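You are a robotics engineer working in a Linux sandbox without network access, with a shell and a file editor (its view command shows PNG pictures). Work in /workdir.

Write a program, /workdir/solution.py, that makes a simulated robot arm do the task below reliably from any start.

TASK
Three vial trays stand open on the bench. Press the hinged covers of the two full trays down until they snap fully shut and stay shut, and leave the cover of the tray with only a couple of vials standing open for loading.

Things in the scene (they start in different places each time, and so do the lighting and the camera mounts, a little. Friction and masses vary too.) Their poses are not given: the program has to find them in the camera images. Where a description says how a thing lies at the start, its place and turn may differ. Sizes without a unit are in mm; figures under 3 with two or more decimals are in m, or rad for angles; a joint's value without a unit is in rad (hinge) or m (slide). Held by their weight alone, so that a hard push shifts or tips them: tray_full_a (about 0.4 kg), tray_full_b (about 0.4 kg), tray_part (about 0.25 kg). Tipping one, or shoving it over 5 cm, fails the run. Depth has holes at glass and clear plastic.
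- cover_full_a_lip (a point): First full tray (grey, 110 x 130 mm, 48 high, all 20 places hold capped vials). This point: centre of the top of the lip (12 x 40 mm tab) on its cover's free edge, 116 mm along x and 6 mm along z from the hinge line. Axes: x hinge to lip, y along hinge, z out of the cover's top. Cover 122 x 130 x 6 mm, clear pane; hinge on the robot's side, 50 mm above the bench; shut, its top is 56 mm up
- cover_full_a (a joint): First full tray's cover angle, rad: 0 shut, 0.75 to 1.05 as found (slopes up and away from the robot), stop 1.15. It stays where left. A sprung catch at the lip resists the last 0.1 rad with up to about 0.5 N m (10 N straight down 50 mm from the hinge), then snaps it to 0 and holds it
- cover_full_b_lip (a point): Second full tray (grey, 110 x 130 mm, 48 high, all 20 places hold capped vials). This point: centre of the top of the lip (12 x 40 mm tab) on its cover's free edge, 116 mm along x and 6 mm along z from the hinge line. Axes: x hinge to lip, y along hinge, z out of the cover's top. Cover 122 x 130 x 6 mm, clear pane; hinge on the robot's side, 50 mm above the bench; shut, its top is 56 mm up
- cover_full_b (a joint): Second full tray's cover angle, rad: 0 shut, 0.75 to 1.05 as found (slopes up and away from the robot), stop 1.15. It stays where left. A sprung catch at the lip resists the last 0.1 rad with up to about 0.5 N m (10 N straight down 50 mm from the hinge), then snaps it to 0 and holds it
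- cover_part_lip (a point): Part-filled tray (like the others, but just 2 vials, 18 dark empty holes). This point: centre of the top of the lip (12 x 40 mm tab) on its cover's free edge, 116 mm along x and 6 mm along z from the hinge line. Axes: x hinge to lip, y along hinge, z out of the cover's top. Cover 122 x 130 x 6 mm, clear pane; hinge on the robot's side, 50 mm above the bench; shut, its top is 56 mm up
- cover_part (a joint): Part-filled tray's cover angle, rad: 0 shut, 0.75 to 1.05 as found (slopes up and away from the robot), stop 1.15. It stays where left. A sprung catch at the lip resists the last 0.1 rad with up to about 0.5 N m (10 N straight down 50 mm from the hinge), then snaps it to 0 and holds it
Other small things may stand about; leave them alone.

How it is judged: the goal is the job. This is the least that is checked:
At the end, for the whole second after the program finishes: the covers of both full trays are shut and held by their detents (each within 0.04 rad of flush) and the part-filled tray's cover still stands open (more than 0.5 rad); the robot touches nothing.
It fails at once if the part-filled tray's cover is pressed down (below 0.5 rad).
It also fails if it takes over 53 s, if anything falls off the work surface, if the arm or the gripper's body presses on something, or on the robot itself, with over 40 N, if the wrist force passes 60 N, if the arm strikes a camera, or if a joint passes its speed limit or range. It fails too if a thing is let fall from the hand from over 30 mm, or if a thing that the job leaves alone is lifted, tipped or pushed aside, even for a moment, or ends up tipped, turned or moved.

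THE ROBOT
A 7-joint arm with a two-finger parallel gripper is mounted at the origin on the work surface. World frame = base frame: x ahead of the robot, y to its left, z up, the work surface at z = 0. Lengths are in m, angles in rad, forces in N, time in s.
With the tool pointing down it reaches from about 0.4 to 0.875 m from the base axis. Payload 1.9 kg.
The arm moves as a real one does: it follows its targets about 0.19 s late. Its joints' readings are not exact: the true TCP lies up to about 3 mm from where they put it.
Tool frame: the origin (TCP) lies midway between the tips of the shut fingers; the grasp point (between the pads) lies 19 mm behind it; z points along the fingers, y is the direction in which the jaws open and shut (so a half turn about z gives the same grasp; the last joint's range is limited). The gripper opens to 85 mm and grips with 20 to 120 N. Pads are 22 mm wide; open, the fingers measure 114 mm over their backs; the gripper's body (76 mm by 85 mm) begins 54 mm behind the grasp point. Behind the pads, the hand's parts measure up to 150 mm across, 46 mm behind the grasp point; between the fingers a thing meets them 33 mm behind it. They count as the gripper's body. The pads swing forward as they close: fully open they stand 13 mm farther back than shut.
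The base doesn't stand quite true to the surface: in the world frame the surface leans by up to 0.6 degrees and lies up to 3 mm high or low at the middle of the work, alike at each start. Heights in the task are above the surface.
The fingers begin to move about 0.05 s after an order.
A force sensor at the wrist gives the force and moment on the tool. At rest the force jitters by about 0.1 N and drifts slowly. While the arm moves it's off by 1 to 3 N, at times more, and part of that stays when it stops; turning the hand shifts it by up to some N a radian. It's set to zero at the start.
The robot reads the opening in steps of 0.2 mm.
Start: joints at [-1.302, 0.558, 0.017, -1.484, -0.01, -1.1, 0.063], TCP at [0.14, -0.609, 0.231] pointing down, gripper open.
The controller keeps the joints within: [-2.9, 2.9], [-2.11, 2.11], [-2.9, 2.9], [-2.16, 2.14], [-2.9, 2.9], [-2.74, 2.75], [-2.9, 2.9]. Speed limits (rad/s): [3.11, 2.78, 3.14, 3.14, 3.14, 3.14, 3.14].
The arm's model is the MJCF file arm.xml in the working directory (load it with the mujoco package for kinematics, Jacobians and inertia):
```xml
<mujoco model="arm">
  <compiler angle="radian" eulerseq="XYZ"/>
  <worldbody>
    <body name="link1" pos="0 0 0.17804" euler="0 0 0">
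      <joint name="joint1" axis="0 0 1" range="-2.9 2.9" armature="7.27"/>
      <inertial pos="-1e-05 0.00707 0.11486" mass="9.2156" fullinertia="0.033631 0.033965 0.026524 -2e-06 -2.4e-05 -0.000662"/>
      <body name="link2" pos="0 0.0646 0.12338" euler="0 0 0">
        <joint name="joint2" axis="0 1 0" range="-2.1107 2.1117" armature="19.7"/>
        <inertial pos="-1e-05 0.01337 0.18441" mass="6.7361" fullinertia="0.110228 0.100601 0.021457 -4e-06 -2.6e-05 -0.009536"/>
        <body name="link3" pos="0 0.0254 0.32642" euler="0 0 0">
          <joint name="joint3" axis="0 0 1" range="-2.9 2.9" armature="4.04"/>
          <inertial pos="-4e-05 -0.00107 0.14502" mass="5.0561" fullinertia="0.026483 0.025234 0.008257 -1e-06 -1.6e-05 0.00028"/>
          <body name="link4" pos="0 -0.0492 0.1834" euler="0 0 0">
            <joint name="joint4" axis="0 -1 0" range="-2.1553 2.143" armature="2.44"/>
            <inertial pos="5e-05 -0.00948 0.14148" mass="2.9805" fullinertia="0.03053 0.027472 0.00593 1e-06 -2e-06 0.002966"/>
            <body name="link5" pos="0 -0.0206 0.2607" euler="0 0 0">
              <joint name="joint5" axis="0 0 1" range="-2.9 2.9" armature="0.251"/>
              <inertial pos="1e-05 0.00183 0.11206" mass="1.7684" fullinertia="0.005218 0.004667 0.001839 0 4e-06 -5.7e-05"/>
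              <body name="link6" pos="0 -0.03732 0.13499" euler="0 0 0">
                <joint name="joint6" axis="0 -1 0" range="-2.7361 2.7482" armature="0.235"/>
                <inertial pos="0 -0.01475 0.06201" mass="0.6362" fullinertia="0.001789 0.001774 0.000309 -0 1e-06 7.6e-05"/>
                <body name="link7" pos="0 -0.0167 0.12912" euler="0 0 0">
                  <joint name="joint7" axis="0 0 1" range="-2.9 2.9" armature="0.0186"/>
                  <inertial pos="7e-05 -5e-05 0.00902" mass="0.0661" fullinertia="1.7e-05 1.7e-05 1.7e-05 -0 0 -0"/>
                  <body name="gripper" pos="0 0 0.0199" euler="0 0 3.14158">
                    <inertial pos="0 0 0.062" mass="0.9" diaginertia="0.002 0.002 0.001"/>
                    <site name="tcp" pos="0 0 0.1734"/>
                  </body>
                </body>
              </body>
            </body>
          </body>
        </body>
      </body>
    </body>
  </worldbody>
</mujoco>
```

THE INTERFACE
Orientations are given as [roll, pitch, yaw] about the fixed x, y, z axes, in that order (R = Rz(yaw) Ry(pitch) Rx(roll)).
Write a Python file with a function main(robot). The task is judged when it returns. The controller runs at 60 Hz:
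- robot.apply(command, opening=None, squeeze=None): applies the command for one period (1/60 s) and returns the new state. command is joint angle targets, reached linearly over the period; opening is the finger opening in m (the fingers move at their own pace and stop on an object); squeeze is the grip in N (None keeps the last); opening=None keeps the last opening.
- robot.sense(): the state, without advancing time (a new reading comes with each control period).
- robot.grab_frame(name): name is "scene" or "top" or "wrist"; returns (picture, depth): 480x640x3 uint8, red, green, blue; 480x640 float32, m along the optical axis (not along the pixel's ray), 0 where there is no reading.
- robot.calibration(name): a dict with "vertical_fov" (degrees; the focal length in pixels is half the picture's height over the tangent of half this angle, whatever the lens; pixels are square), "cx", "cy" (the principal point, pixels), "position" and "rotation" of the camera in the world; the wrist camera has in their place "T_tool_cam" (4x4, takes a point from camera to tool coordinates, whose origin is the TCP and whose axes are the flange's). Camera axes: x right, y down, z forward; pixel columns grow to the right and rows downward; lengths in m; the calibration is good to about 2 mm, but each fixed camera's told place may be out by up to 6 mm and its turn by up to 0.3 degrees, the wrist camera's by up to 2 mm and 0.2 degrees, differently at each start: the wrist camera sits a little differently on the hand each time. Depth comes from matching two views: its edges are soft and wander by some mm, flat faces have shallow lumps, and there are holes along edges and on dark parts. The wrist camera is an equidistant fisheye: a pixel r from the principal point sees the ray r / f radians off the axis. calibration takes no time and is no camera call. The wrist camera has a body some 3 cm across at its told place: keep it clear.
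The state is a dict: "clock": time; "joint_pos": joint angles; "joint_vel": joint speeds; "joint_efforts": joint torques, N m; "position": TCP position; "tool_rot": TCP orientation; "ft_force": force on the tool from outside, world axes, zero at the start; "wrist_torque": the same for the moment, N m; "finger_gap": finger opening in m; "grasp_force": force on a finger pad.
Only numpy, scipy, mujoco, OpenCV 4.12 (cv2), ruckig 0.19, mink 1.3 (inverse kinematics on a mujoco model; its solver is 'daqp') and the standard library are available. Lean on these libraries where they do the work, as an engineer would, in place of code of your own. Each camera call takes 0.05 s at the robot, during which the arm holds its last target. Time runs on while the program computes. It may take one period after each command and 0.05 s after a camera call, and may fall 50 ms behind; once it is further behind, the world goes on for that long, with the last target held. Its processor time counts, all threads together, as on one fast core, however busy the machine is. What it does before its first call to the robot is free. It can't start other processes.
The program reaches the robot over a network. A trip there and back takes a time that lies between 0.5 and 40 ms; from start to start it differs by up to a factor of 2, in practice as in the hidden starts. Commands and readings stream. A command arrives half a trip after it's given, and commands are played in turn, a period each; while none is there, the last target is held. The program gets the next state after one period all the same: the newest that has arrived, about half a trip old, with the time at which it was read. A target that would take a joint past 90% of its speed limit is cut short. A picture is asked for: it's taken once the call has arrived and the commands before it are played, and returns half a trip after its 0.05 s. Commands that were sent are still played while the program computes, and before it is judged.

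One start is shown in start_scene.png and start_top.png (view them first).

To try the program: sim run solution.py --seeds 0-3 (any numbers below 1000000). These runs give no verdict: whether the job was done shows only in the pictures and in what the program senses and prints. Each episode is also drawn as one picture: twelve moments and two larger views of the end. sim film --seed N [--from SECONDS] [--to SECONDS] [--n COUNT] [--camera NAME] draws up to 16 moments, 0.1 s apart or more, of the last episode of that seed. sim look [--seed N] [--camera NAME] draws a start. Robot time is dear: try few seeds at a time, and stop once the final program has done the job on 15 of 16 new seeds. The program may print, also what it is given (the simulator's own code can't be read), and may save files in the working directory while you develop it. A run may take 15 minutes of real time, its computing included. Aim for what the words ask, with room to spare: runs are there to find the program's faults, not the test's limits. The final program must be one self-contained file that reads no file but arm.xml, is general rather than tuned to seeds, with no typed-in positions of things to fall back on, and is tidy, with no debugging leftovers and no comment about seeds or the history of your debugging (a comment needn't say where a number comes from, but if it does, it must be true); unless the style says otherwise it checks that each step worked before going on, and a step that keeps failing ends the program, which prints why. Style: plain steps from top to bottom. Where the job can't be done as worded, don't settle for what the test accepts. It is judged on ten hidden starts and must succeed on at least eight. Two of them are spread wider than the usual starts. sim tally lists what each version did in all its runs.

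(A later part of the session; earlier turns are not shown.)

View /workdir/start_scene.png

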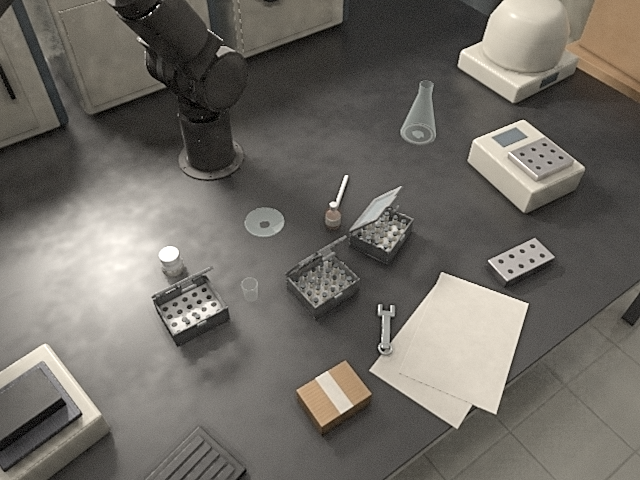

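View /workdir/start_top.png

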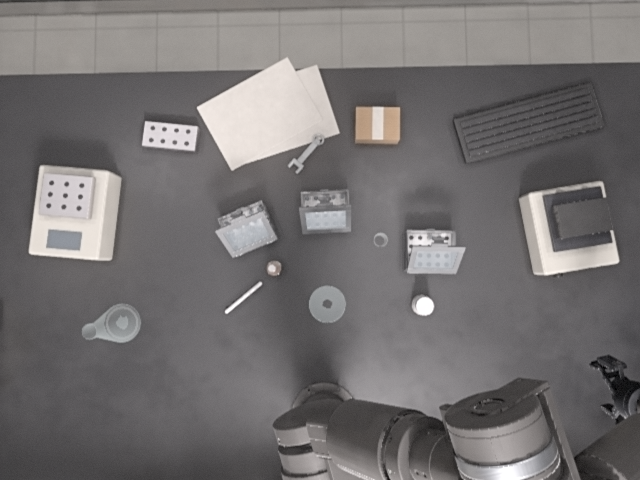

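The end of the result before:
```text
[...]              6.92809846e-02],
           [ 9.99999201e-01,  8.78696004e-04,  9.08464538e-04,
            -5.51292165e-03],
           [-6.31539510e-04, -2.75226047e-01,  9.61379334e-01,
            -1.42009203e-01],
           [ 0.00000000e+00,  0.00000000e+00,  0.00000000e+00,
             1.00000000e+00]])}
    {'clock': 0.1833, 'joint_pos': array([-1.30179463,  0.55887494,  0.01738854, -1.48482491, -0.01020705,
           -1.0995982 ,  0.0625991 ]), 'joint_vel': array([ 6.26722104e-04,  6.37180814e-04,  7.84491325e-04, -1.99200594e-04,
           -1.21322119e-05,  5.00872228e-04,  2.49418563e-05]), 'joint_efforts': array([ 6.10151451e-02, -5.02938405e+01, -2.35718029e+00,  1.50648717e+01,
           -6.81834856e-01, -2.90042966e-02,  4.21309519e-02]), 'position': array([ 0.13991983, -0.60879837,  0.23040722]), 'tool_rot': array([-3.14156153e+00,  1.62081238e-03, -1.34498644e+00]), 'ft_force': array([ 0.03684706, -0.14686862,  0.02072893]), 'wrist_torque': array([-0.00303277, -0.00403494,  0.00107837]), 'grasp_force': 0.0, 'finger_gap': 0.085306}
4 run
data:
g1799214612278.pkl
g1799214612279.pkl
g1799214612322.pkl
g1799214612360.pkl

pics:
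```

```bash
cd /workdir; cat > view.py <<'E'
import pickle,glob,numpy as np,cv2
from scipy.spatial.transform import Rotation as Ro
def cloud(d,c):
    f=240/np.tan(np.radians(c['vertical_fov'])/2)
    v,u=np.mgrid[:480,:640]
    P=np.stack([(u-c['cx'])/f*d,(v-c['cy'])/f*d,d],-1)
    return P@Ro.from_euler('xyz',c['rotation']).as_matrix().T+c['position']
if __name__=='__main__':
  rows=[]
  for i,fn in enumerate(sorted(glob.glob('data/g*.pkl'))):
    D=pickle.load(open(fn,'rb')); row=[]
    for n,(a,b,c_,e) in (('top',(150,330,170,490)),('scene',(170,350,130,450))):
        (im,d),c=D[n]; P=cloud(d,c)
        h=cv2.applyColorMap(np.clip((P[...,2]+.01)/.18*255,0,255).astype('u1'),cv2.COLORMAP_TURBO); h[d==0]=0
        row.append(np.hstack([cv2.resize(x[a:b,c_:e],None,fx=3,fy=3,interpolation=cv2.INTER_NEAREST) for x in (im[...,::-1],h)]))
    cv2.imwrite(f'pics/v{i}.png',np.vstack(row))
E
python view.py
```

View /workdir/pics/v0.png

View /workdir/pics/v1.png

View /workdir/pics/v2.png

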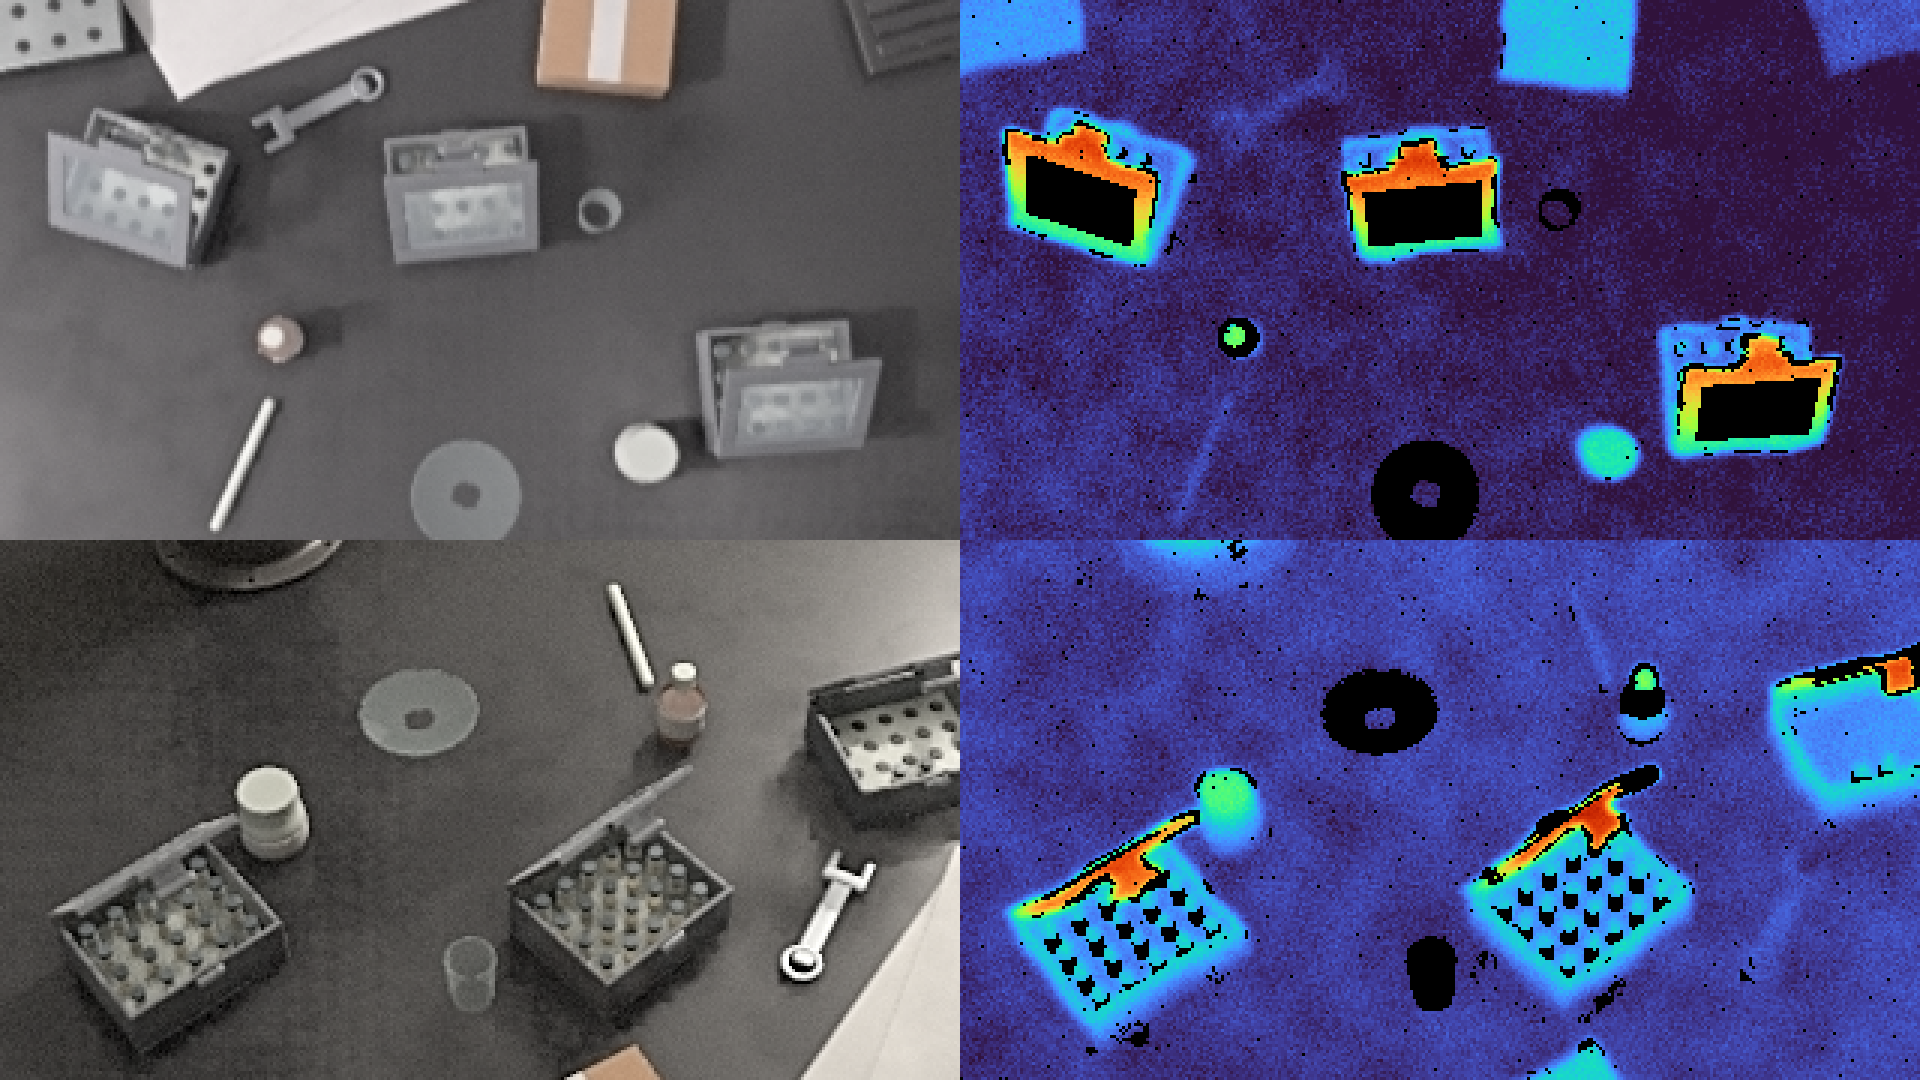

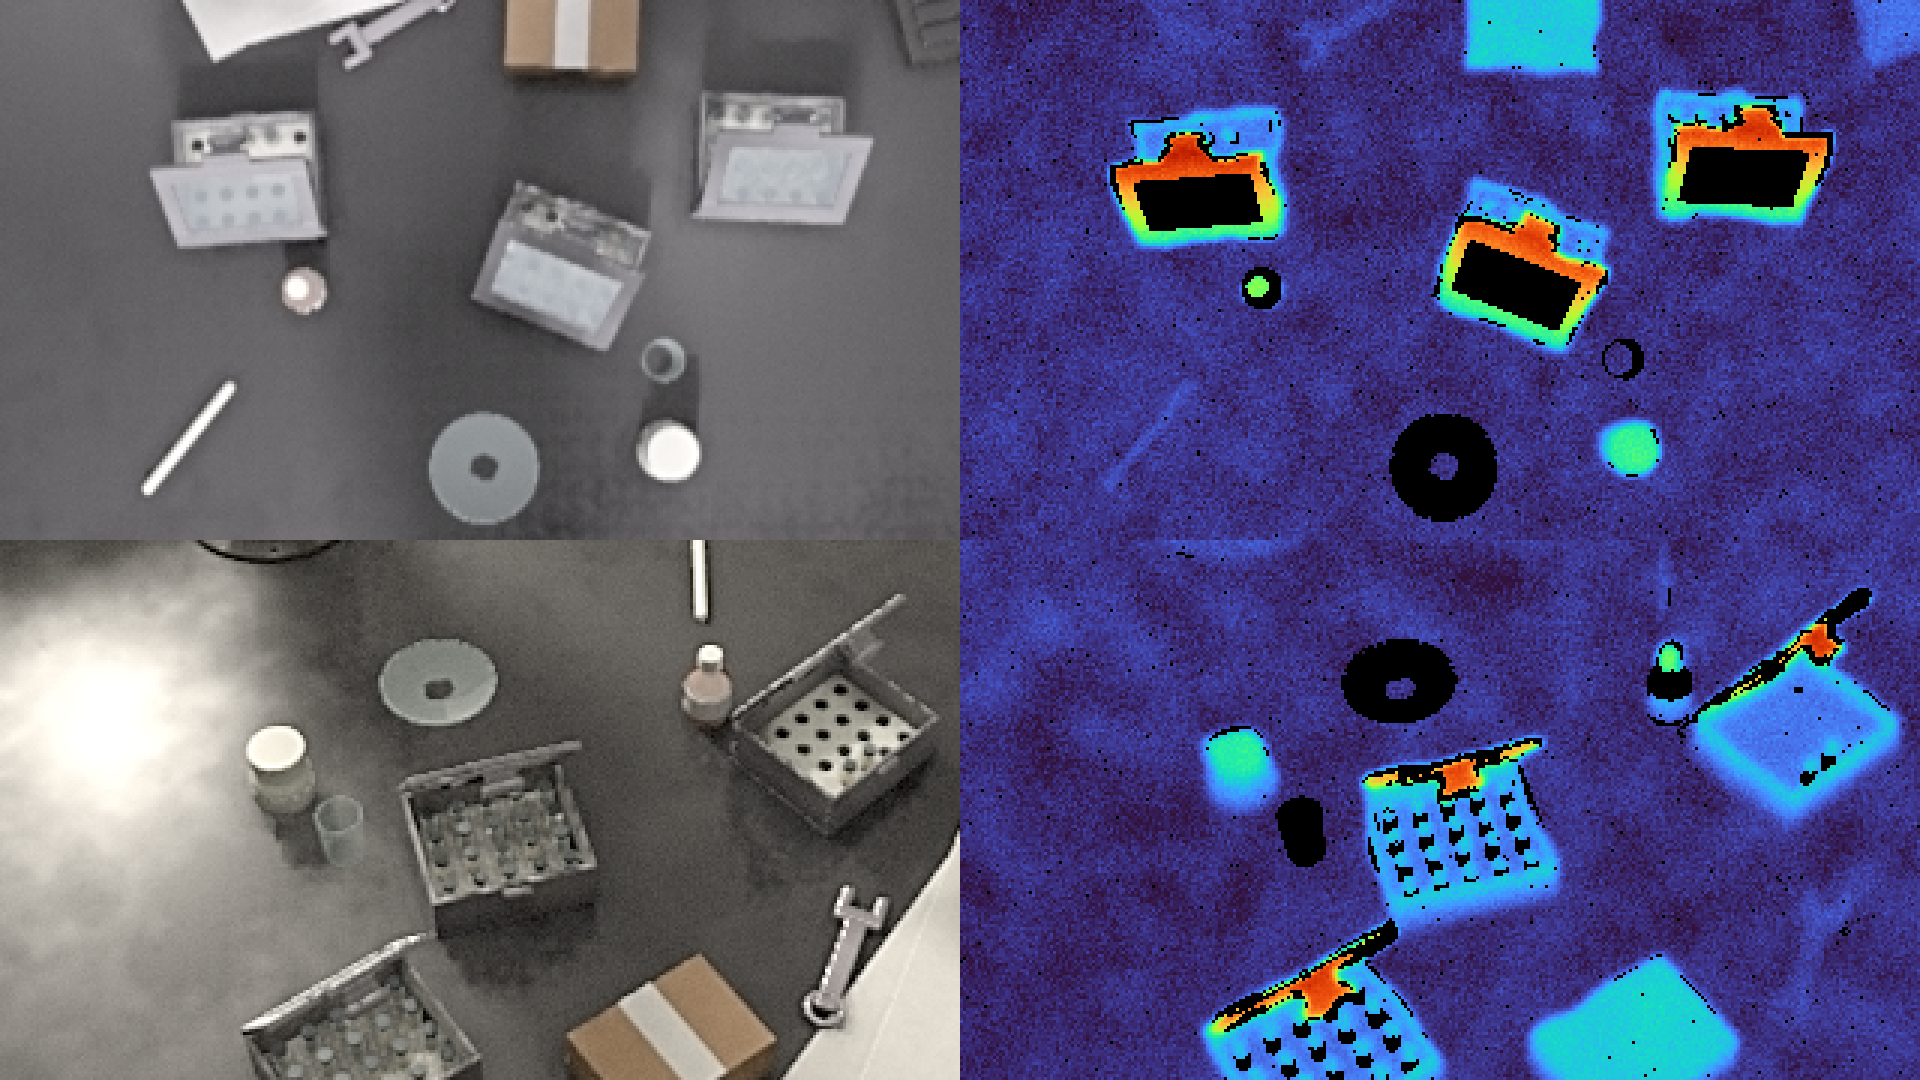

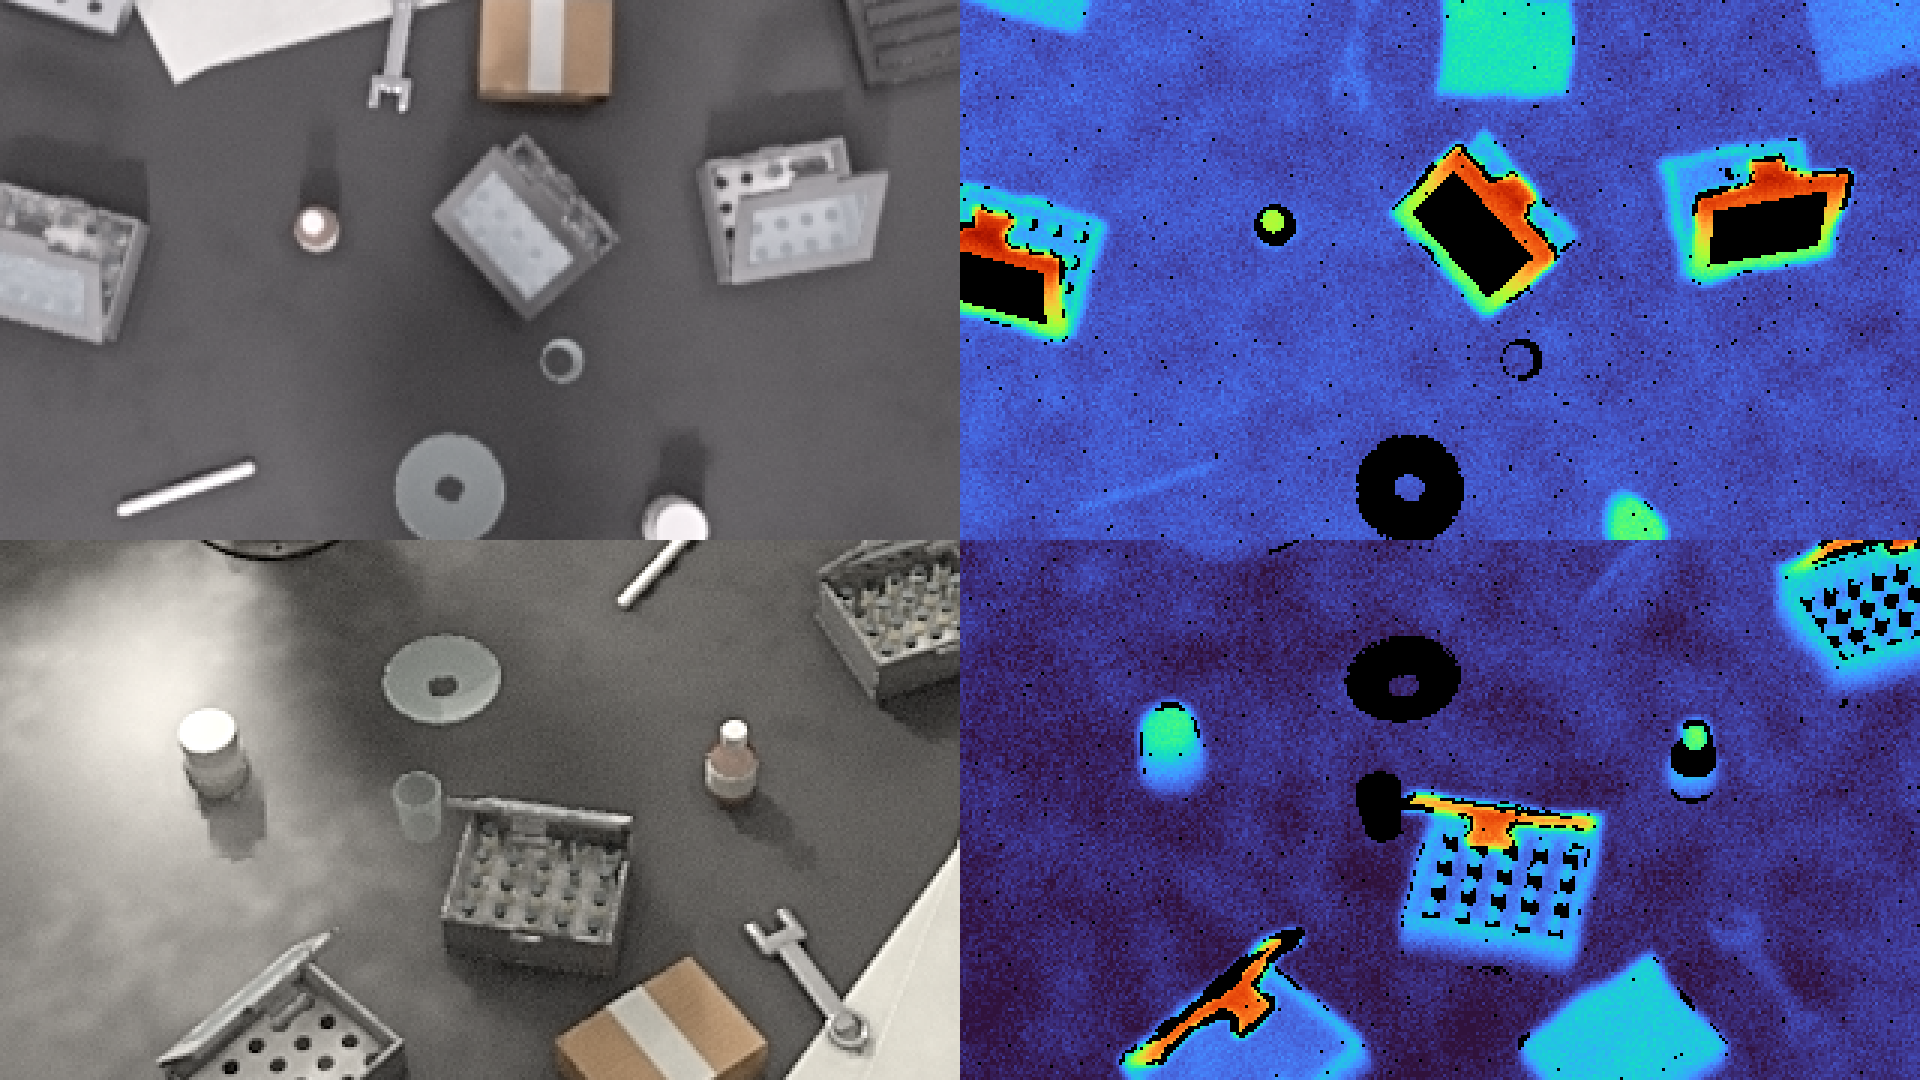

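```bash
cd /workdir; cat > an.py <<'E'
import pickle,glob,numpy as np,cv2
from view import *
def plane(P,tol,it=6):
    keep=np.ones(len(P),bool)
    for i in range(it):
        c=P[keep].mean(0); n=np.linalg.eigh(np.cov(P[keep].T))[1][:,0]; n*=np.sign(n[2])
        r=np.abs((P-c)@n); keep=r<max(tol,2.5*np.median(r))
    return c,n,np.median(r)
for fn in sorted(glob.glob('data/g*.pkl')):
    D=pickle.load(open(fn,'rb'))
    (im,d),c=D['top']; P=cloud(d,c); R=cloud(np.ones_like(d),c)-c['position']
    m=(d>0)&(abs(P[...,2])<.02)&(P[...,0]>.3)&(P[...,0]<.85)&(abs(P[...,1])<.5)
    b,bn,r=plane(P[m],.002); print('bench',b.round(4),bn.round(4),r)
    hole=cv2.morphologyEx((d==0).astype('u1'),cv2.MORPH_OPEN,np.ones((3,3)))
    n,L,st,_=cv2.connectedComponentsWithStats(hole)
    for i in range(1,n):
        if st[i,4]<200: continue
        h=(L==i).astype('u1'); ring=(cv2.dilate(h,np.ones((5,5)))>h)&(d>0)
        cc,nn,r=plane(P[ring],.002)
        Q=c['position']+R[h>0]*(((cc-c['position'])@nn)/(R[h>0]@nn))[:,None]
        ey=np.cross([0,0,1],-nn);ey/=np.linalg.norm(ey);ex=np.cross(ey,nn)
        uv=(Q-cc)@np.c_[ex,ey]; rect=cv2.minAreaRect(uv.astype('f4')*1000)
        w,V=np.linalg.eigh(np.cov(uv.T)); ang=np.arccos(nn@bn); H=(Q.mean(0)-b)@bn
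        print(st[i,4],Q.mean(0).round(3),'H %.4f ang %.3f yaw %.3f r %.4f'%(H,ang,np.arctan2(-nn[1],-nn[0]),r),np.round(rect[1]),round(rect[2]),np.sqrt(12*w).round(4),'s',((H-.05-.006*np.cos(ang))/np.sin(ang)).round(4))
E
python an.py
```

```text
bench [ 0.562   0.0084 -0.0066] [ 0.0042 -0.0086  1.    ] 0.002245914834868722
254 [ 1.131  1.085 -0.36 ] H -0.3607 ang 1.120 yaw 3.141 r 0.0027 [1440.  221.] 37 [0.1976 1.029 ] s -0.459
709 [0.565 0.294 0.094] H 0.0980 ang 0.897 yaw -0.349 r 0.0012 [ 73. 100.] 0 [0.0734 0.1012] s 0.0566
703 [ 0.547 -0.008  0.092] H 0.0988 ang 1.020 yaw 0.096 r 0.0012 [101.  75.] 88 [0.0754 0.1017] s 0.0536
718 [ 0.371 -0.292  0.088] H 0.0964 ang 0.889 yaw 0.075 r 0.0012 [104.  77.] 88 [0.0773 0.1027] s 0.0548
961 [ 0.298 -0.003 -0.005] H 0.0010 ang 0.013 yaw 1.480 r 0.0017 [98. 96.] 4 [0.0894 0.0898] s -4.1633
1528 [0.248 0.587 0.   ] H 0.0006 ang 0.036 yaw -2.533 r 0.0017 [161. 100.] 54 [0.0842 0.1395] s -1.5181
bench [ 0.5584  0.0097 -0.0027] [ 0.0027 -0.001   1.    ] 0.0022597905567905883
235 [ 1.106  0.29  -0.296] H -0.2924 ang 1.131 yaw -3.127 r 0.0018 [503. 250.] 8 [0.225 0.524] s -0.3812
733 [ 0.57  -0.27   0.096] H 0.0992 ang 1.008 yaw -0.048 r 0.0013 [ 76. 101.] 2 [0.0763 0.1014] s 0.0544
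652 [0.537 0.205 0.1  ] H 0.1028 ang 1.043 yaw 0.080 r 0.0013 [ 73. 103.] 2 [0.0727 0.1021] s 0.0576
709 [ 0.47  -0.073  0.096] H 0.0987 ang 0.926 yaw -0.345 r 0.0013 [102.  73.] 90 [0.0724 0.1018] s 0.0564
944 [ 0.304 -0.015 -0.002] H 0.0002 ang 0.013 yaw 2.459 r 0.0019 [97. 98.] 40 [0.0891 0.0899] s -4.3108
1475 [ 0.254  0.576 -0.001] H 0.0001 ang 0.005 yaw 1.393 r 0.0020 [156. 105.] 46 [0.0847 0.139 ] s -12.2102
253 [ 0.185 -0.297  0.449] H 0.4515 ang 1.247 yaw 0.297 r 0.0010 [640. 107.] 15 [0.1014 0.4994] s 0.4214
270 [ 0.06  -0.526  0.298] H 0.2996 ang 1.177 yaw 1.848 r 0.0011 [  117. 14872.] 64 [0.1064 4.2214] s 0.2678
bench [0.5571 0.0122 0.0062] [-6.e-04 -5.e-03  1.e+00] 0.0021478532988827
353 [ 1.117  0.333 -0.297] H -0.3050 ang 1.125 yaw 3.132 r 0.0020 [728. 353.] 5 [0.3154 0.5787] s -0.3962
203 [ 1.128 -0.059 -0.32 ] H -0.3266 ang 1.122 yaw 3.092 r 0.0019 [857. 197.] 2 [0.1816 0.6338] s -0.421
778 [ 0.535 -0.061  0.102] H 0.0957 ang 0.899 yaw -0.811 r 0.0014 [102.  74.] 89 [0.0738 0.101 ] s 0.0536
669 [ 0.545 -0.321  0.103] H 0.0980 ang 0.965 yaw 0.180 r 0.0011 [ 75. 101.] 1 [0.0746 0.1005] s 0.0543
637 [0.487 0.356 0.106] H 0.0983 ang 0.991 yaw -0.272 r 0.0009 [ 76. 105.] 2 [0.0765 0.1027] s 0.0538
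941 [ 0.309 -0.012  0.006] H 0.0004 ang 0.024 yaw 2.548 r 0.0019 [96. 97.] 35 [0.0881 0.0894] s -2.2773
1542 [0.261 0.576 0.01 ] H 0.0007 ang 0.014 yaw -2.592 r 0.0018 [152. 102.] 59 [0.0844 0.1347] s -4.0093
277 [ 0.223 -0.364  0.498] H 0.4944 ang 1.353 yaw 0.049 r 0.0045 [1480.   76.] 24 [0.0806 1.1791] s 0.4538
333 [0.486 0.142 1.661] H 1.6537 ang 1.382 yaw -0.273 r 0.0025 [418639.    564.] 19 [ 0.16   74.0114] s 1.6317
bench [0.5589 0.0188 0.003 ] [ 0.0035 -0.0063  1.    ] 0.002098522359938139
236 [ 1.164  0.196 -0.372] H -0.3744 ang 1.101 yaw -2.967 r 0.0058 [1929.  260.] 1 [0.2214 1.3655] s -0.479
228 [ 1.113 -0.696 -0.305] H -0.3012 ang 1.115 yaw 3.121 r 0.0019 [210. 690.] 66 [0.2026 0.604 ] s -0.394
1007 [ 0.576 -0.322  0.093] H 0.0924 ang 0.773 yaw -0.680 r 0.0015 [102.  74.] 89 [0.0736 0.1007] s 0.0546
716 [ 0.501 -0.034  0.103] H 0.0998 ang 1.008 yaw -0.318 r 0.0015 [102.  75.] 89 [0.0758 0.1012] s 0.0551
755 [0.474 0.209 0.099] H 0.0940 ang 0.802 yaw -0.453 r 0.0013 [ 72. 101.] 1 [0.0718 0.1011] s 0.0555
1000 [ 0.309 -0.009  0.004] H -0.0002 ang 0.008 yaw -0.415 r 0.0019 [97. 98.] 23 [0.0895 0.0897] s -6.7457
1621 [0.261 0.581 0.007] H -0.0010 ang 0.020 yaw 3.111 r 0.0020 [105. 158.] 35 [0.084  0.1415] s -2.8843
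241 [ 0.171 -0.416  0.472] H 0.4705 ang 1.175 yaw 1.851 r 0.0012 [122. 841.] 68 [0.1058 0.5824] s 0.4532
```

```bash
cd /workdir; cat > solution.py <<'E'
"""Shut the covers of the two full vial trays and leave the part-filled one open.

The top camera finds the covers by their clear panes, which leave rectangular holes
in the depth picture. The scene camera looks into the trays to tell full from
part-filled. The wrist camera then measures each cover to be shut, the closed fingers
swing it down about its hinge and press it home, and the wrist camera checks the result.
"""
from dataclasses import dataclass

import cv2
import mink
import mujoco
import numpy as np
from ruckig import InputParameter, Ruckig, Trajectory
from scipy.spatial.transform import Rotation

DT = 1 / 60
UP = np.array([0.0, 0.0, 1.0])

# Tray and cover, m. Distances along the cover are from the hinge line.
HINGE_HEIGHT = 0.050
COVER_THICKNESS = 0.006
PANE_SIZE = np.array([0.074, 0.102])
PANE_CENTRE = 0.055
PUSH_POINT = 0.102              # on the frame beyond the pane, still over the tray's base
OPEN_ANGLE = 0.5
SHUT_ANGLE = 0.04

# Hand and motion.
PAD_HALF_WIDTH = 0.011
HOVER_HEIGHT = 0.24             # fingertips well above the open covers
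PRESS_SPEED = 0.006
PRESS_FORCE = 12.0              # over twice what the catch needs at PUSH_POINT
JAM_FORCE = 20.0
TRIES = 3


class StepFailed(Exception):
    pass


# ---------------------------------------------------------------- seeing

@dataclass
class View:
    """One depth picture in world coordinates."""
    origin: np.ndarray
    rays: np.ndarray
    points: np.ndarray
    valid: np.ndarray
    focal: float


@dataclass
class Cover:
    """A cover's hinge frame (x to the lip when shut, y along the hinge, z up) and angle."""
    hinge: np.ndarray
    axes: np.ndarray
    angle: float

    def top_point(self, along, angle):
        """Point on the centre line of the cover's top when it stands at the given angle."""
        on_cover = Rotation.from_euler("y", -angle).apply([along, 0, COVER_THICKNESS])
        return self.hinge + self.axes @ on_cover

    def local(self, points):
        return (points - self.hinge) @ self.axes


def rotation(rpy):
    return Rotation.from_euler("xyz", rpy).as_matrix()


def camera_rays(calibration, fisheye):
    """Ray of each pixel, scaled to unit length along the optical axis, and the focal length."""
    focal = 240 / np.tan(np.radians(calibration["vertical_fov"]) / 2)
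    rows, cols = np.mgrid[:480, :640]
    x, y = (cols - calibration["cx"]) / focal, (rows - calibration["cy"]) / focal
    if fisheye:
        off_axis = np.maximum(np.hypot(x, y), 1e-9)
        stretch = np.tan(off_axis) / off_axis
        x, y = x * stretch, y * stretch
    return np.dstack([x, y, np.ones_like(x)]), focal


def look(robot, name):
    """Take a depth picture. For the wrist camera the arm must be at rest."""
    calibration = robot.calibration(name)
    _, depth = robot.grab_frame(name)
    if name == "wrist":
        state, mount = robot.sense(), np.asarray(calibration["T_tool_cam"])
        tool = rotation(state["tool_rot"])
        origin, turn = state["position"] + tool @ mount[:3, 3], tool @ mount[:3, :3]
    else:
        origin, turn = np.asarray(calibration["position"]), rotation(calibration["rotation"])
    rays, focal = camera_rays(calibration, fisheye=name == "wrist")
    rays = rays @ turn.T
    return View(origin, rays, origin + rays * depth[..., None], depth > 0, focal)


def fit_plane(points):
    """Centre and upward normal of the plane through most of the points."""
    keep = np.ones(len(points), bool)
    for _ in range(6):
        centre = points[keep].mean(axis=0)
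        normal = np.linalg.eigh(np.cov(points[keep].T))[1][:, 0]
        distance = np.abs((points - centre) @ normal)
        keep = distance <= 2.5 * np.median(distance)
    return centre, normal * np.sign(normal[2])


def fit_bench(view):
    """The bench's plane within the arm's reach, as this view sees it."""
    points = view.points[::4, ::4][view.valid[::4, ::4]]
    reach = np.hypot(points[:, 0], points[:, 1])
    points = points[(np.abs(points[:, 2]) < 0.025) & (reach > 0.25) & (reach < 0.875)]
    if len(points) < 200:
        raise StepFailed("the bench is not in view")
    return fit_plane(points)


def cover_from_pane(view, pane, bench):
    """The cover whose pane is this hole in the depth picture, or None if it is no pane."""
    bench_point, up = bench
    grown = cv2.dilate(pane.astype(np.uint8), np.ones((5, 5), np.uint8)) > 0
    rim = view.points[grown & view.valid]
    if len(rim) < 50:
        return None
    # The cover's plane, from a band of frame about 6 mm wide around the pane.
    band = max(2, round(0.006 * view.focal / np.linalg.norm(np.median(rim, axis=0) - view.origin)))
    if band > 20:
        return None
    grown = cv2.dilate(pane.astype(np.uint8), np.ones((2 * band + 1,) * 2, np.uint8)) > 0
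    point, normal = fit_plane(view.points[grown & view.valid])
    if not 0.04 < (point - bench_point) @ up < 0.13:
        return None

    # The pane's outline in that plane must be a rectangle of the right size.
    rays = view.rays[pane]
    outline = view.origin + rays * ((point - view.origin) @ normal / (rays @ normal))[:, None]
    first = np.cross([0, 1, 0], normal)
    first /= np.linalg.norm(first)
    basis = np.array([first, np.cross(normal, first)])
    corners = cv2.boxPoints(cv2.minAreaRect(((outline - point) @ basis.T).astype(np.float32)))
    short, long = sorted([corners[1] - corners[0], corners[2] - corners[1]], key=np.linalg.norm)
    if np.abs([np.linalg.norm(short), np.linalg.norm(long)] - PANE_SIZE).max() > 0.015:
        return None
    centre = point + corners.mean(axis=0) @ basis

    # The long side runs along the hinge, which is on the robot's side.
    forward = np.cross(long @ basis, up)
    forward *= np.sign(forward @ centre) / np.linalg.norm(forward)
    angle = np.arctan2(-normal @ forward, normal @ up)
    cover = Cover(np.zeros(3), np.column_stack([forward, np.cross(up, forward), up]), angle)
    hinge = centre - cover.top_point(PANE_CENTRE, angle)
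    height_error = (hinge - bench_point) @ up - HINGE_HEIGHT
    cover.hinge = hinge - height_error * up
    print("   pane", np.linalg.norm(short), np.linalg.norm(long), "herr", height_error, cover.hinge, np.arctan2(forward[1], forward[0]), angle) #DBG
    return cover if abs(height_error) < 0.012 else None


def find_covers(view):
    bench = fit_bench(view)
    holes = cv2.morphologyEx((~view.valid).astype(np.uint8), cv2.MORPH_OPEN, np.ones((3, 3), np.uint8))
    count, labels, stats, _ = cv2.connectedComponentsWithStats(holes, connectivity=4)
    covers = [cover_from_pane(view, labels == i, bench)
              for i in range(1, count) if stats[i, cv2.CC_STAT_AREA] > 250]
    return [cover for cover in covers if cover is not None]


def main(robot):
    pass
E
cat > an2.py <<'E'
import pickle,glob,numpy as np,time
from solution import *
np.set_printoptions(precision=4,suppress=True)
class Fake:
    def __init__(s,fn): s.D=pickle.load(open(fn,'rb'))
    def calibration(s,n): return s.D[n][1]
    def grab_frame(s,n): return s.D[n][0]
    def sense(s): return s.D['state']
if __name__=='__main__':
  for fn in sorted(glob.glob('data/g*.pkl')):
    r=Fake(fn); t=time.process_time(); cs=find_covers(look(r,'top')); print(time.process_time()-t)
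    v=look(r,'scene'); b,up=fit_bench(v)
    for c in cs:
        P=v.points[v.valid]; L=c.local(P); h=(P-b)@up
        m=(abs(L[:,0]-.06)<.03)&(abs(L[:,1])<.04)&(h<.06)
        print(m.sum(),np.percentile(h[m],[5,25,50,75,95]),(h[m]>.034).mean())
E
python an2.py
```

```text
   pane 0.07347446 0.100320876 herr 0.00034601668561324433 [0.5359 0.3044 0.0459] -0.34400203518070804 0.8978135161297836
   pane 0.07527929 0.10071751 herr -0.0017943823986714055 [ 0.5229 -0.0086  0.0434] 0.08182376394934109 1.0208783288471486
   pane 0.07707754 0.103704385 herr -0.0010779026458481444 [ 0.3401 -0.2936  0.042 ] 0.05302958646150933 0.890267950634134
0.0893930810000001
522 [0.0158 0.0188 0.0207 0.0232 0.0278] 0.017241379310344827
546 [0.0198 0.0234 0.0273 0.0337 0.0404] 0.23626373626373626
545 [0.0184 0.0225 0.0266 0.0356 0.0435] 0.29357798165137616
   pane 0.075836636 0.10110911 herr -0.0012155186662179615 [ 0.5453 -0.2694  0.0469] -0.027651046745433033 1.0088469455067246
   pane 0.072885305 0.10284654 herr 0.001373246264238931 [0.5141 0.2021 0.0476] 0.09766574213061646 1.0440093622264133
   pane 0.07344388 0.101767845 herr 0.0005051175606492625 [ 0.4434 -0.0632  0.0475] -0.3455479969683739 0.9266045997201926
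0.30269541099999997
702 [0.0181 0.0222 0.0267 0.0347 0.0411] 0.25925925925925924
464 [0.0149 0.0176 0.02   0.0234 0.0359] 0.07327586206896551
516 [0.019  0.023  0.0278 0.0357 0.0419] 0.30426356589147285
   pane 0.074271835 0.10162568 herr -0.001735966131970551 [ 0.5146 -0.0393  0.0559] -0.8231169657567063 0.8999763184881405
   pane 0.0750768 0.100516744 herr -0.001601478550071797 [ 0.5183 -0.3258  0.0546] 0.18859784120928305 0.9663021614262376
   pane 0.07601157 0.10462892 herr -0.0018059861673310612 [0.462  0.3627 0.0579] -0.2533049166263773 0.992118533704212
0.29017833699999995
462 [0.0172 0.0214 0.0274 0.0363 0.0419] 0.3246753246753247
794 [0.0159 0.0188 0.0208 0.0238 0.0369] 0.07304785894206549
292 [0.0248 0.0292 0.0343 0.0381 0.0419] 0.5102739726027398
   pane 0.07389854 0.10185513 herr -0.0009521500447840087 [ 0.5481 -0.299   0.0513] -0.6860325745284104 0.7727836274057754
   pane 0.07477248 0.10165882 herr -0.00064715130246943 [ 0.4775 -0.026   0.0531] -0.3286054995118958 1.0080399791209853
   pane 0.07195434 0.10135032 herr -8.89092842160516e-05 [0.4428 0.2241 0.0546] -0.44506519865776395 0.8012935347046438
0.20588139000000005
654 [0.0182 0.022  0.0267 0.0364 0.0446] 0.3149847094801223
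480 [0.0192 0.0228 0.0277 0.0358 0.042 ] 0.30625
385 [0.017  0.0204 0.0231 0.0295 0.0397] 0.15324675324675324
```

```bash
cd /workdir; python - <<'E'
s=open('solution.py').read()
s=s[:s.index('def main(robot)')]
s+='''# ---------------------------------------------------------------- moving

def timed(start, goal, speed, acceleration):
    """Jerk-limited move from rest to rest, one sample per control period."""
    size = len(start)
    request, trajectory = InputParameter(size), Trajectory(size)
    request.current_position, request.target_position = list(start), list(goal)
    request.max_velocity = [speed] * size
    request.max_acceleration = [acceleration] * size
    request.max_jerk = [6 * acceleration] * size
    Ruckig(size).calculate(request, trajectory)
    return [np.array(trajectory.at_time(min(t, trajectory.duration))[0])
            for t in np.arange(DT, trajectory.duration + DT, DT)]


def pointing_down(forward):
    """Tool orientation with the fingers straight down and the wrist camera towards `forward`."""
    return rotation([np.pi, 0, np.arctan2(forward[1], forward[0])])


class Arm:
    def __init__(self, robot):
        model = mujoco.MjModel.from_xml_path("arm.xml")
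        self.robot = robot
        self.kinematics = mink.Configuration(model)
        self.tool_task = mink.FrameTask("tcp", "site", position_cost=1.0, orientation_cost=0.5)
        self.limits = [mink.ConfigurationLimit(model, min_distance_from_limits=0.03)]
        self.joints = np.array(robot.sense()["joint_pos"])
        self.position, self.turn = self.pose_at(self.joints)

    def pose_at(self, joints):
        self.kinematics.update(joints)
        pose = self.kinematics.get_transform_frame_to_world("tcp", "site")
        return pose.translation(), pose.rotation().as_matrix()

    def solve(self, position, turn, guess):
        self.kinematics.update(guess)
        self.tool_task.set_target(mink.SE3.from_rotation_and_translation(mink.SO3.from_matrix(turn), position))
        for _ in range(50):
            if np.linalg.norm(self.tool_task.compute_error(self.kinematics)) < 1e-5:
                return self.kinematics.q
            step = mink.solve_ik(self.kinematics, [self.tool_task], 1.0, "daqp", damping=1e-4, limits=self.limits)
            self.kinematics.integrate_inplace(step, 1.0)
        raise StepFailed(f"cannot reach {np.round(position, 3)}")

    def step_to(self, position):
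        """Command one period of motion, keeping the tool's orientation."""
        self.joints = self.solve(position, self.turn, self.joints)
        self.position = position
        return self.robot.apply(self.joints)

    def line_to(self, goal, speed=0.25):
        start = self.position
        length = np.linalg.norm(goal - start)
        for (distance,) in timed([0.0], [length], speed, 0.8):
            self.step_to(start + (goal - start) * distance / length)

    def rise(self):
        if self.position[2] < HOVER_HEIGHT - 0.001:
            self.line_to(np.append(self.position[:2], HOVER_HEIGHT))

    def swing_to(self, position, turn):
        """Joint move between two hovering poses."""
        guess = self.joints.copy()
        guess[0] += np.arctan2(position[1], position[0]) - np.arctan2(self.position[1], self.position[0])
        goal = self.solve(position, turn, guess)
        for joints in timed(self.joints, goal, 1.0, 2.0):
            self.robot.apply(joints, opening=0.0)
        self.joints, self.position, self.turn = goal, position, turn

    def settle(self):
        """Hold the target until the arm has caught up; returns the force at rest."""
        forces = [self.robot.apply(self.joints)["ft_force"] for _ in range(30)]
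        return np.mean(forces[-6:], axis=0)


def hover_over(arm, cover):
    """Bring the wrist camera above the middle of the cover."""
    forward = cover.axes[:, 0]
    arm.rise()
    arm.swing_to(np.append(cover.hinge[:2], HOVER_HEIGHT), pointing_down(forward))
    arm.settle()


def main(robot):
    pass
'''
open('solution.py','w').write(s)
t=s[:s.index('def main(robot)')]+'''
import pickle,time
def main(robot):
    arm=Arm(robot); tag=int(time.time()*1e6)
    d={n:(robot.grab_frame(n),robot.calibration(n)) for n in ('top','scene')}
    cs=find_covers(look(robot,'top'))
    for i,c in enumerate(sorted(cs,key=lambda c:c.hinge[1])):
        hover_over(arm,c)
        d['wrist']=(robot.grab_frame('wrist'),robot.calibration('wrist')); d['state']=robot.sense()
        print(d['state']['clock'],d['state']['position']-arm.position,d['state']['ft_force'],arm.joints.round(2))
        pickle.dump(d,open('data/w%d_%d.pkl'%(tag,i),'wb'))
        find_covers(look(robot,'wrist'))
'''
open('probe.py','w').write(t)
E
sim run probe.py --seeds 4-5
cat > vw.py <<'E'
from an2 import *
import sys
rows=[]
for fn in sorted(glob.glob(sys.argv[1]))[-6:]:
    r=Fake(fn); v=look(r,'wrist'); im=r.D['wrist'][0][0]
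    h=cv2.applyColorMap(np.clip((v.points[...,2]+.01)/.18*255,0,255).astype('u1'),cv2.COLORMAP_TURBO); h[~v.valid]=0
    rows.append(np.vstack([im[...,::-1],h]))
cv2.imwrite('pics/w0.png',np.hstack(rows[:3]));cv2.imwrite('pics/w1.png',np.hstack(rows[3:]))
E
python vw.py 'data/w*'
```

View /workdir/pics/w0.png

```text
seed 4: ran (7.86 s, 0.1 s of it while the program computed)
  peaks (forces smoothed over 0.04 s; joint_speed as a share of its limit): {'wrist_N': 1.46, 'joint_speed': 0.32}
  printed:
       pane 0.07383507 0.10135483 herr -0.0012849141979491066 [ 0.50543475 -0.2129841   0.04129967] -0.07766359016192502 0.8802974913769559
       pane 0.07425214 0.10190719 herr 0.0002598681078012366 [0.47658362 0.26374025 0.04432855] 0.08838020089156667 1.0073668056979457
       pane 0.074578926 0.10156775 herr 0.0005000723353882491 [ 0.45216322 -0.01278037  0.04270867] 0.1665572111125912 1.0695653831219494
    2.75 [-0.00010939 -0.00060094  0.00013148] [1.03369786 0.04577684 0.26407166] [-0.37  0.41  0.05 -1.7  -0.02 -1.03 -0.24]
       pane 0.07306328 0.10174947 herr 0.000572841138642019 [ 0.50518189 -0.21820513  0.04503259] -0.07097013174617427 0.864077542456838
       pane 0.07266883 0.10258681 herr 0.0008223072373543666 [ 0.4503698  -0.0190652   0.04618195] 0.171484993155165 1.0487702177731475
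    4.5 [ 8.74335551e-05 -4.58653554e-04 -1.13567430e-05] [ 1.67222031 -0.29442611 -0.0557862 ] [ 0.06  0.26 -0.02 -1.93  0.01 -0.95 -0.13]
       pane 0.07278845 0.095249645 herr 0.00030902711235723107 [0.47486725 0.25469207 0.04726396] 0.09538752742711741 0.9883186893256583
       pane 0.07340036 0.1012416 herr 0.00030472613481276334 [ 0.50661008 -0.21770157  0.04526785] -0.06798805088244515 0.8648587787207315
       pane 0.07117766 0.10168808 herr 0.001685398187431339 [ 0.45222409 -0.01876505  0.04633215] 0.17744761366561543 1.0491241067002963
    6.4333 [ 0.00018788 -0.00056358  0.00048666] [ 1.29414753 -0.67530365 -0.01102554] [ 0.62  0.43 -0.08 -1.68  0.04 -1.03  0.45]
       pane 0.07366827 0.10160623 herr 0.0003400548172290199 [0.47621321 0.25821155 0.0471195 ] 0.10106837547331857 0.9921751122102485
seed 5: ran (7.82 s)
  peaks (forces smoothed over 0.04 s; joint_speed as a share of its limit): {'wrist_N': 1.6, 'joint_speed': 0.32}
  printed:
       pane 0.0756158 0.103421114 herr 0.0005153270266769344 [0.55154184 0.36946984 0.04763505] -0.1226310624266102 1.0563203934297571
       pane 0.0734047 0.10169078 herr 0.0003450130043202923 [0.51580719 0.02242673 0.04606391] -0.3362502001172888 1.0202773866941548
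       pane 0.07522409 0.1012037 herr 0.0007010334001600893 [ 0.39816089 -0.32439477  0.04476227] -0.1264263946209351 1.0673497060097952
    2.4583 [-2.34761682e-04 -5.12069539e-04  5.47986305e-05] [-0.61603294 -0.8919385   0.26937047] [-0.68  0.35  0.08 -1.8  -0.03 -0.99 -0.46]
       pane 0.07305144 0.10136344 herr 0.00059145953035563 [ 0.39807904 -0.32759983  0.04658148] -0.12765591795947193 1.0461876069173415
    4.6167 [-8.56442373e-05 -5.13459679e-04 -4.52605051e-05] [-0.13390306 -0.71858956  0.26421603] [ 0.18  0.39 -0.1  -1.75  0.05 -1.    0.4 ]
       pane 0.071452625 0.10207479 herr 0.0010729178561485683 [0.51636709 0.02019222 0.04781704] -0.3529205037165314 1.0067943045193253
    6.45 [ 0.00075555 -0.00123307  0.00034585] [-0.085757   -1.18984738 -0.26631758] [ 0.69  0.64 -0.09 -1.32  0.06 -1.18  0.72]
       pane 0.07109785 0.101285756 herr 0.0013708024280469355 [0.55065381 0.36797799 0.04883077] -0.11905327329993691 1.0235934421538684
seed 4 drawn, picture: /workdir/pics/film_6_4.png
seed 5 drawn, picture: /workdir/pics/film_6_5.png
2 run
```

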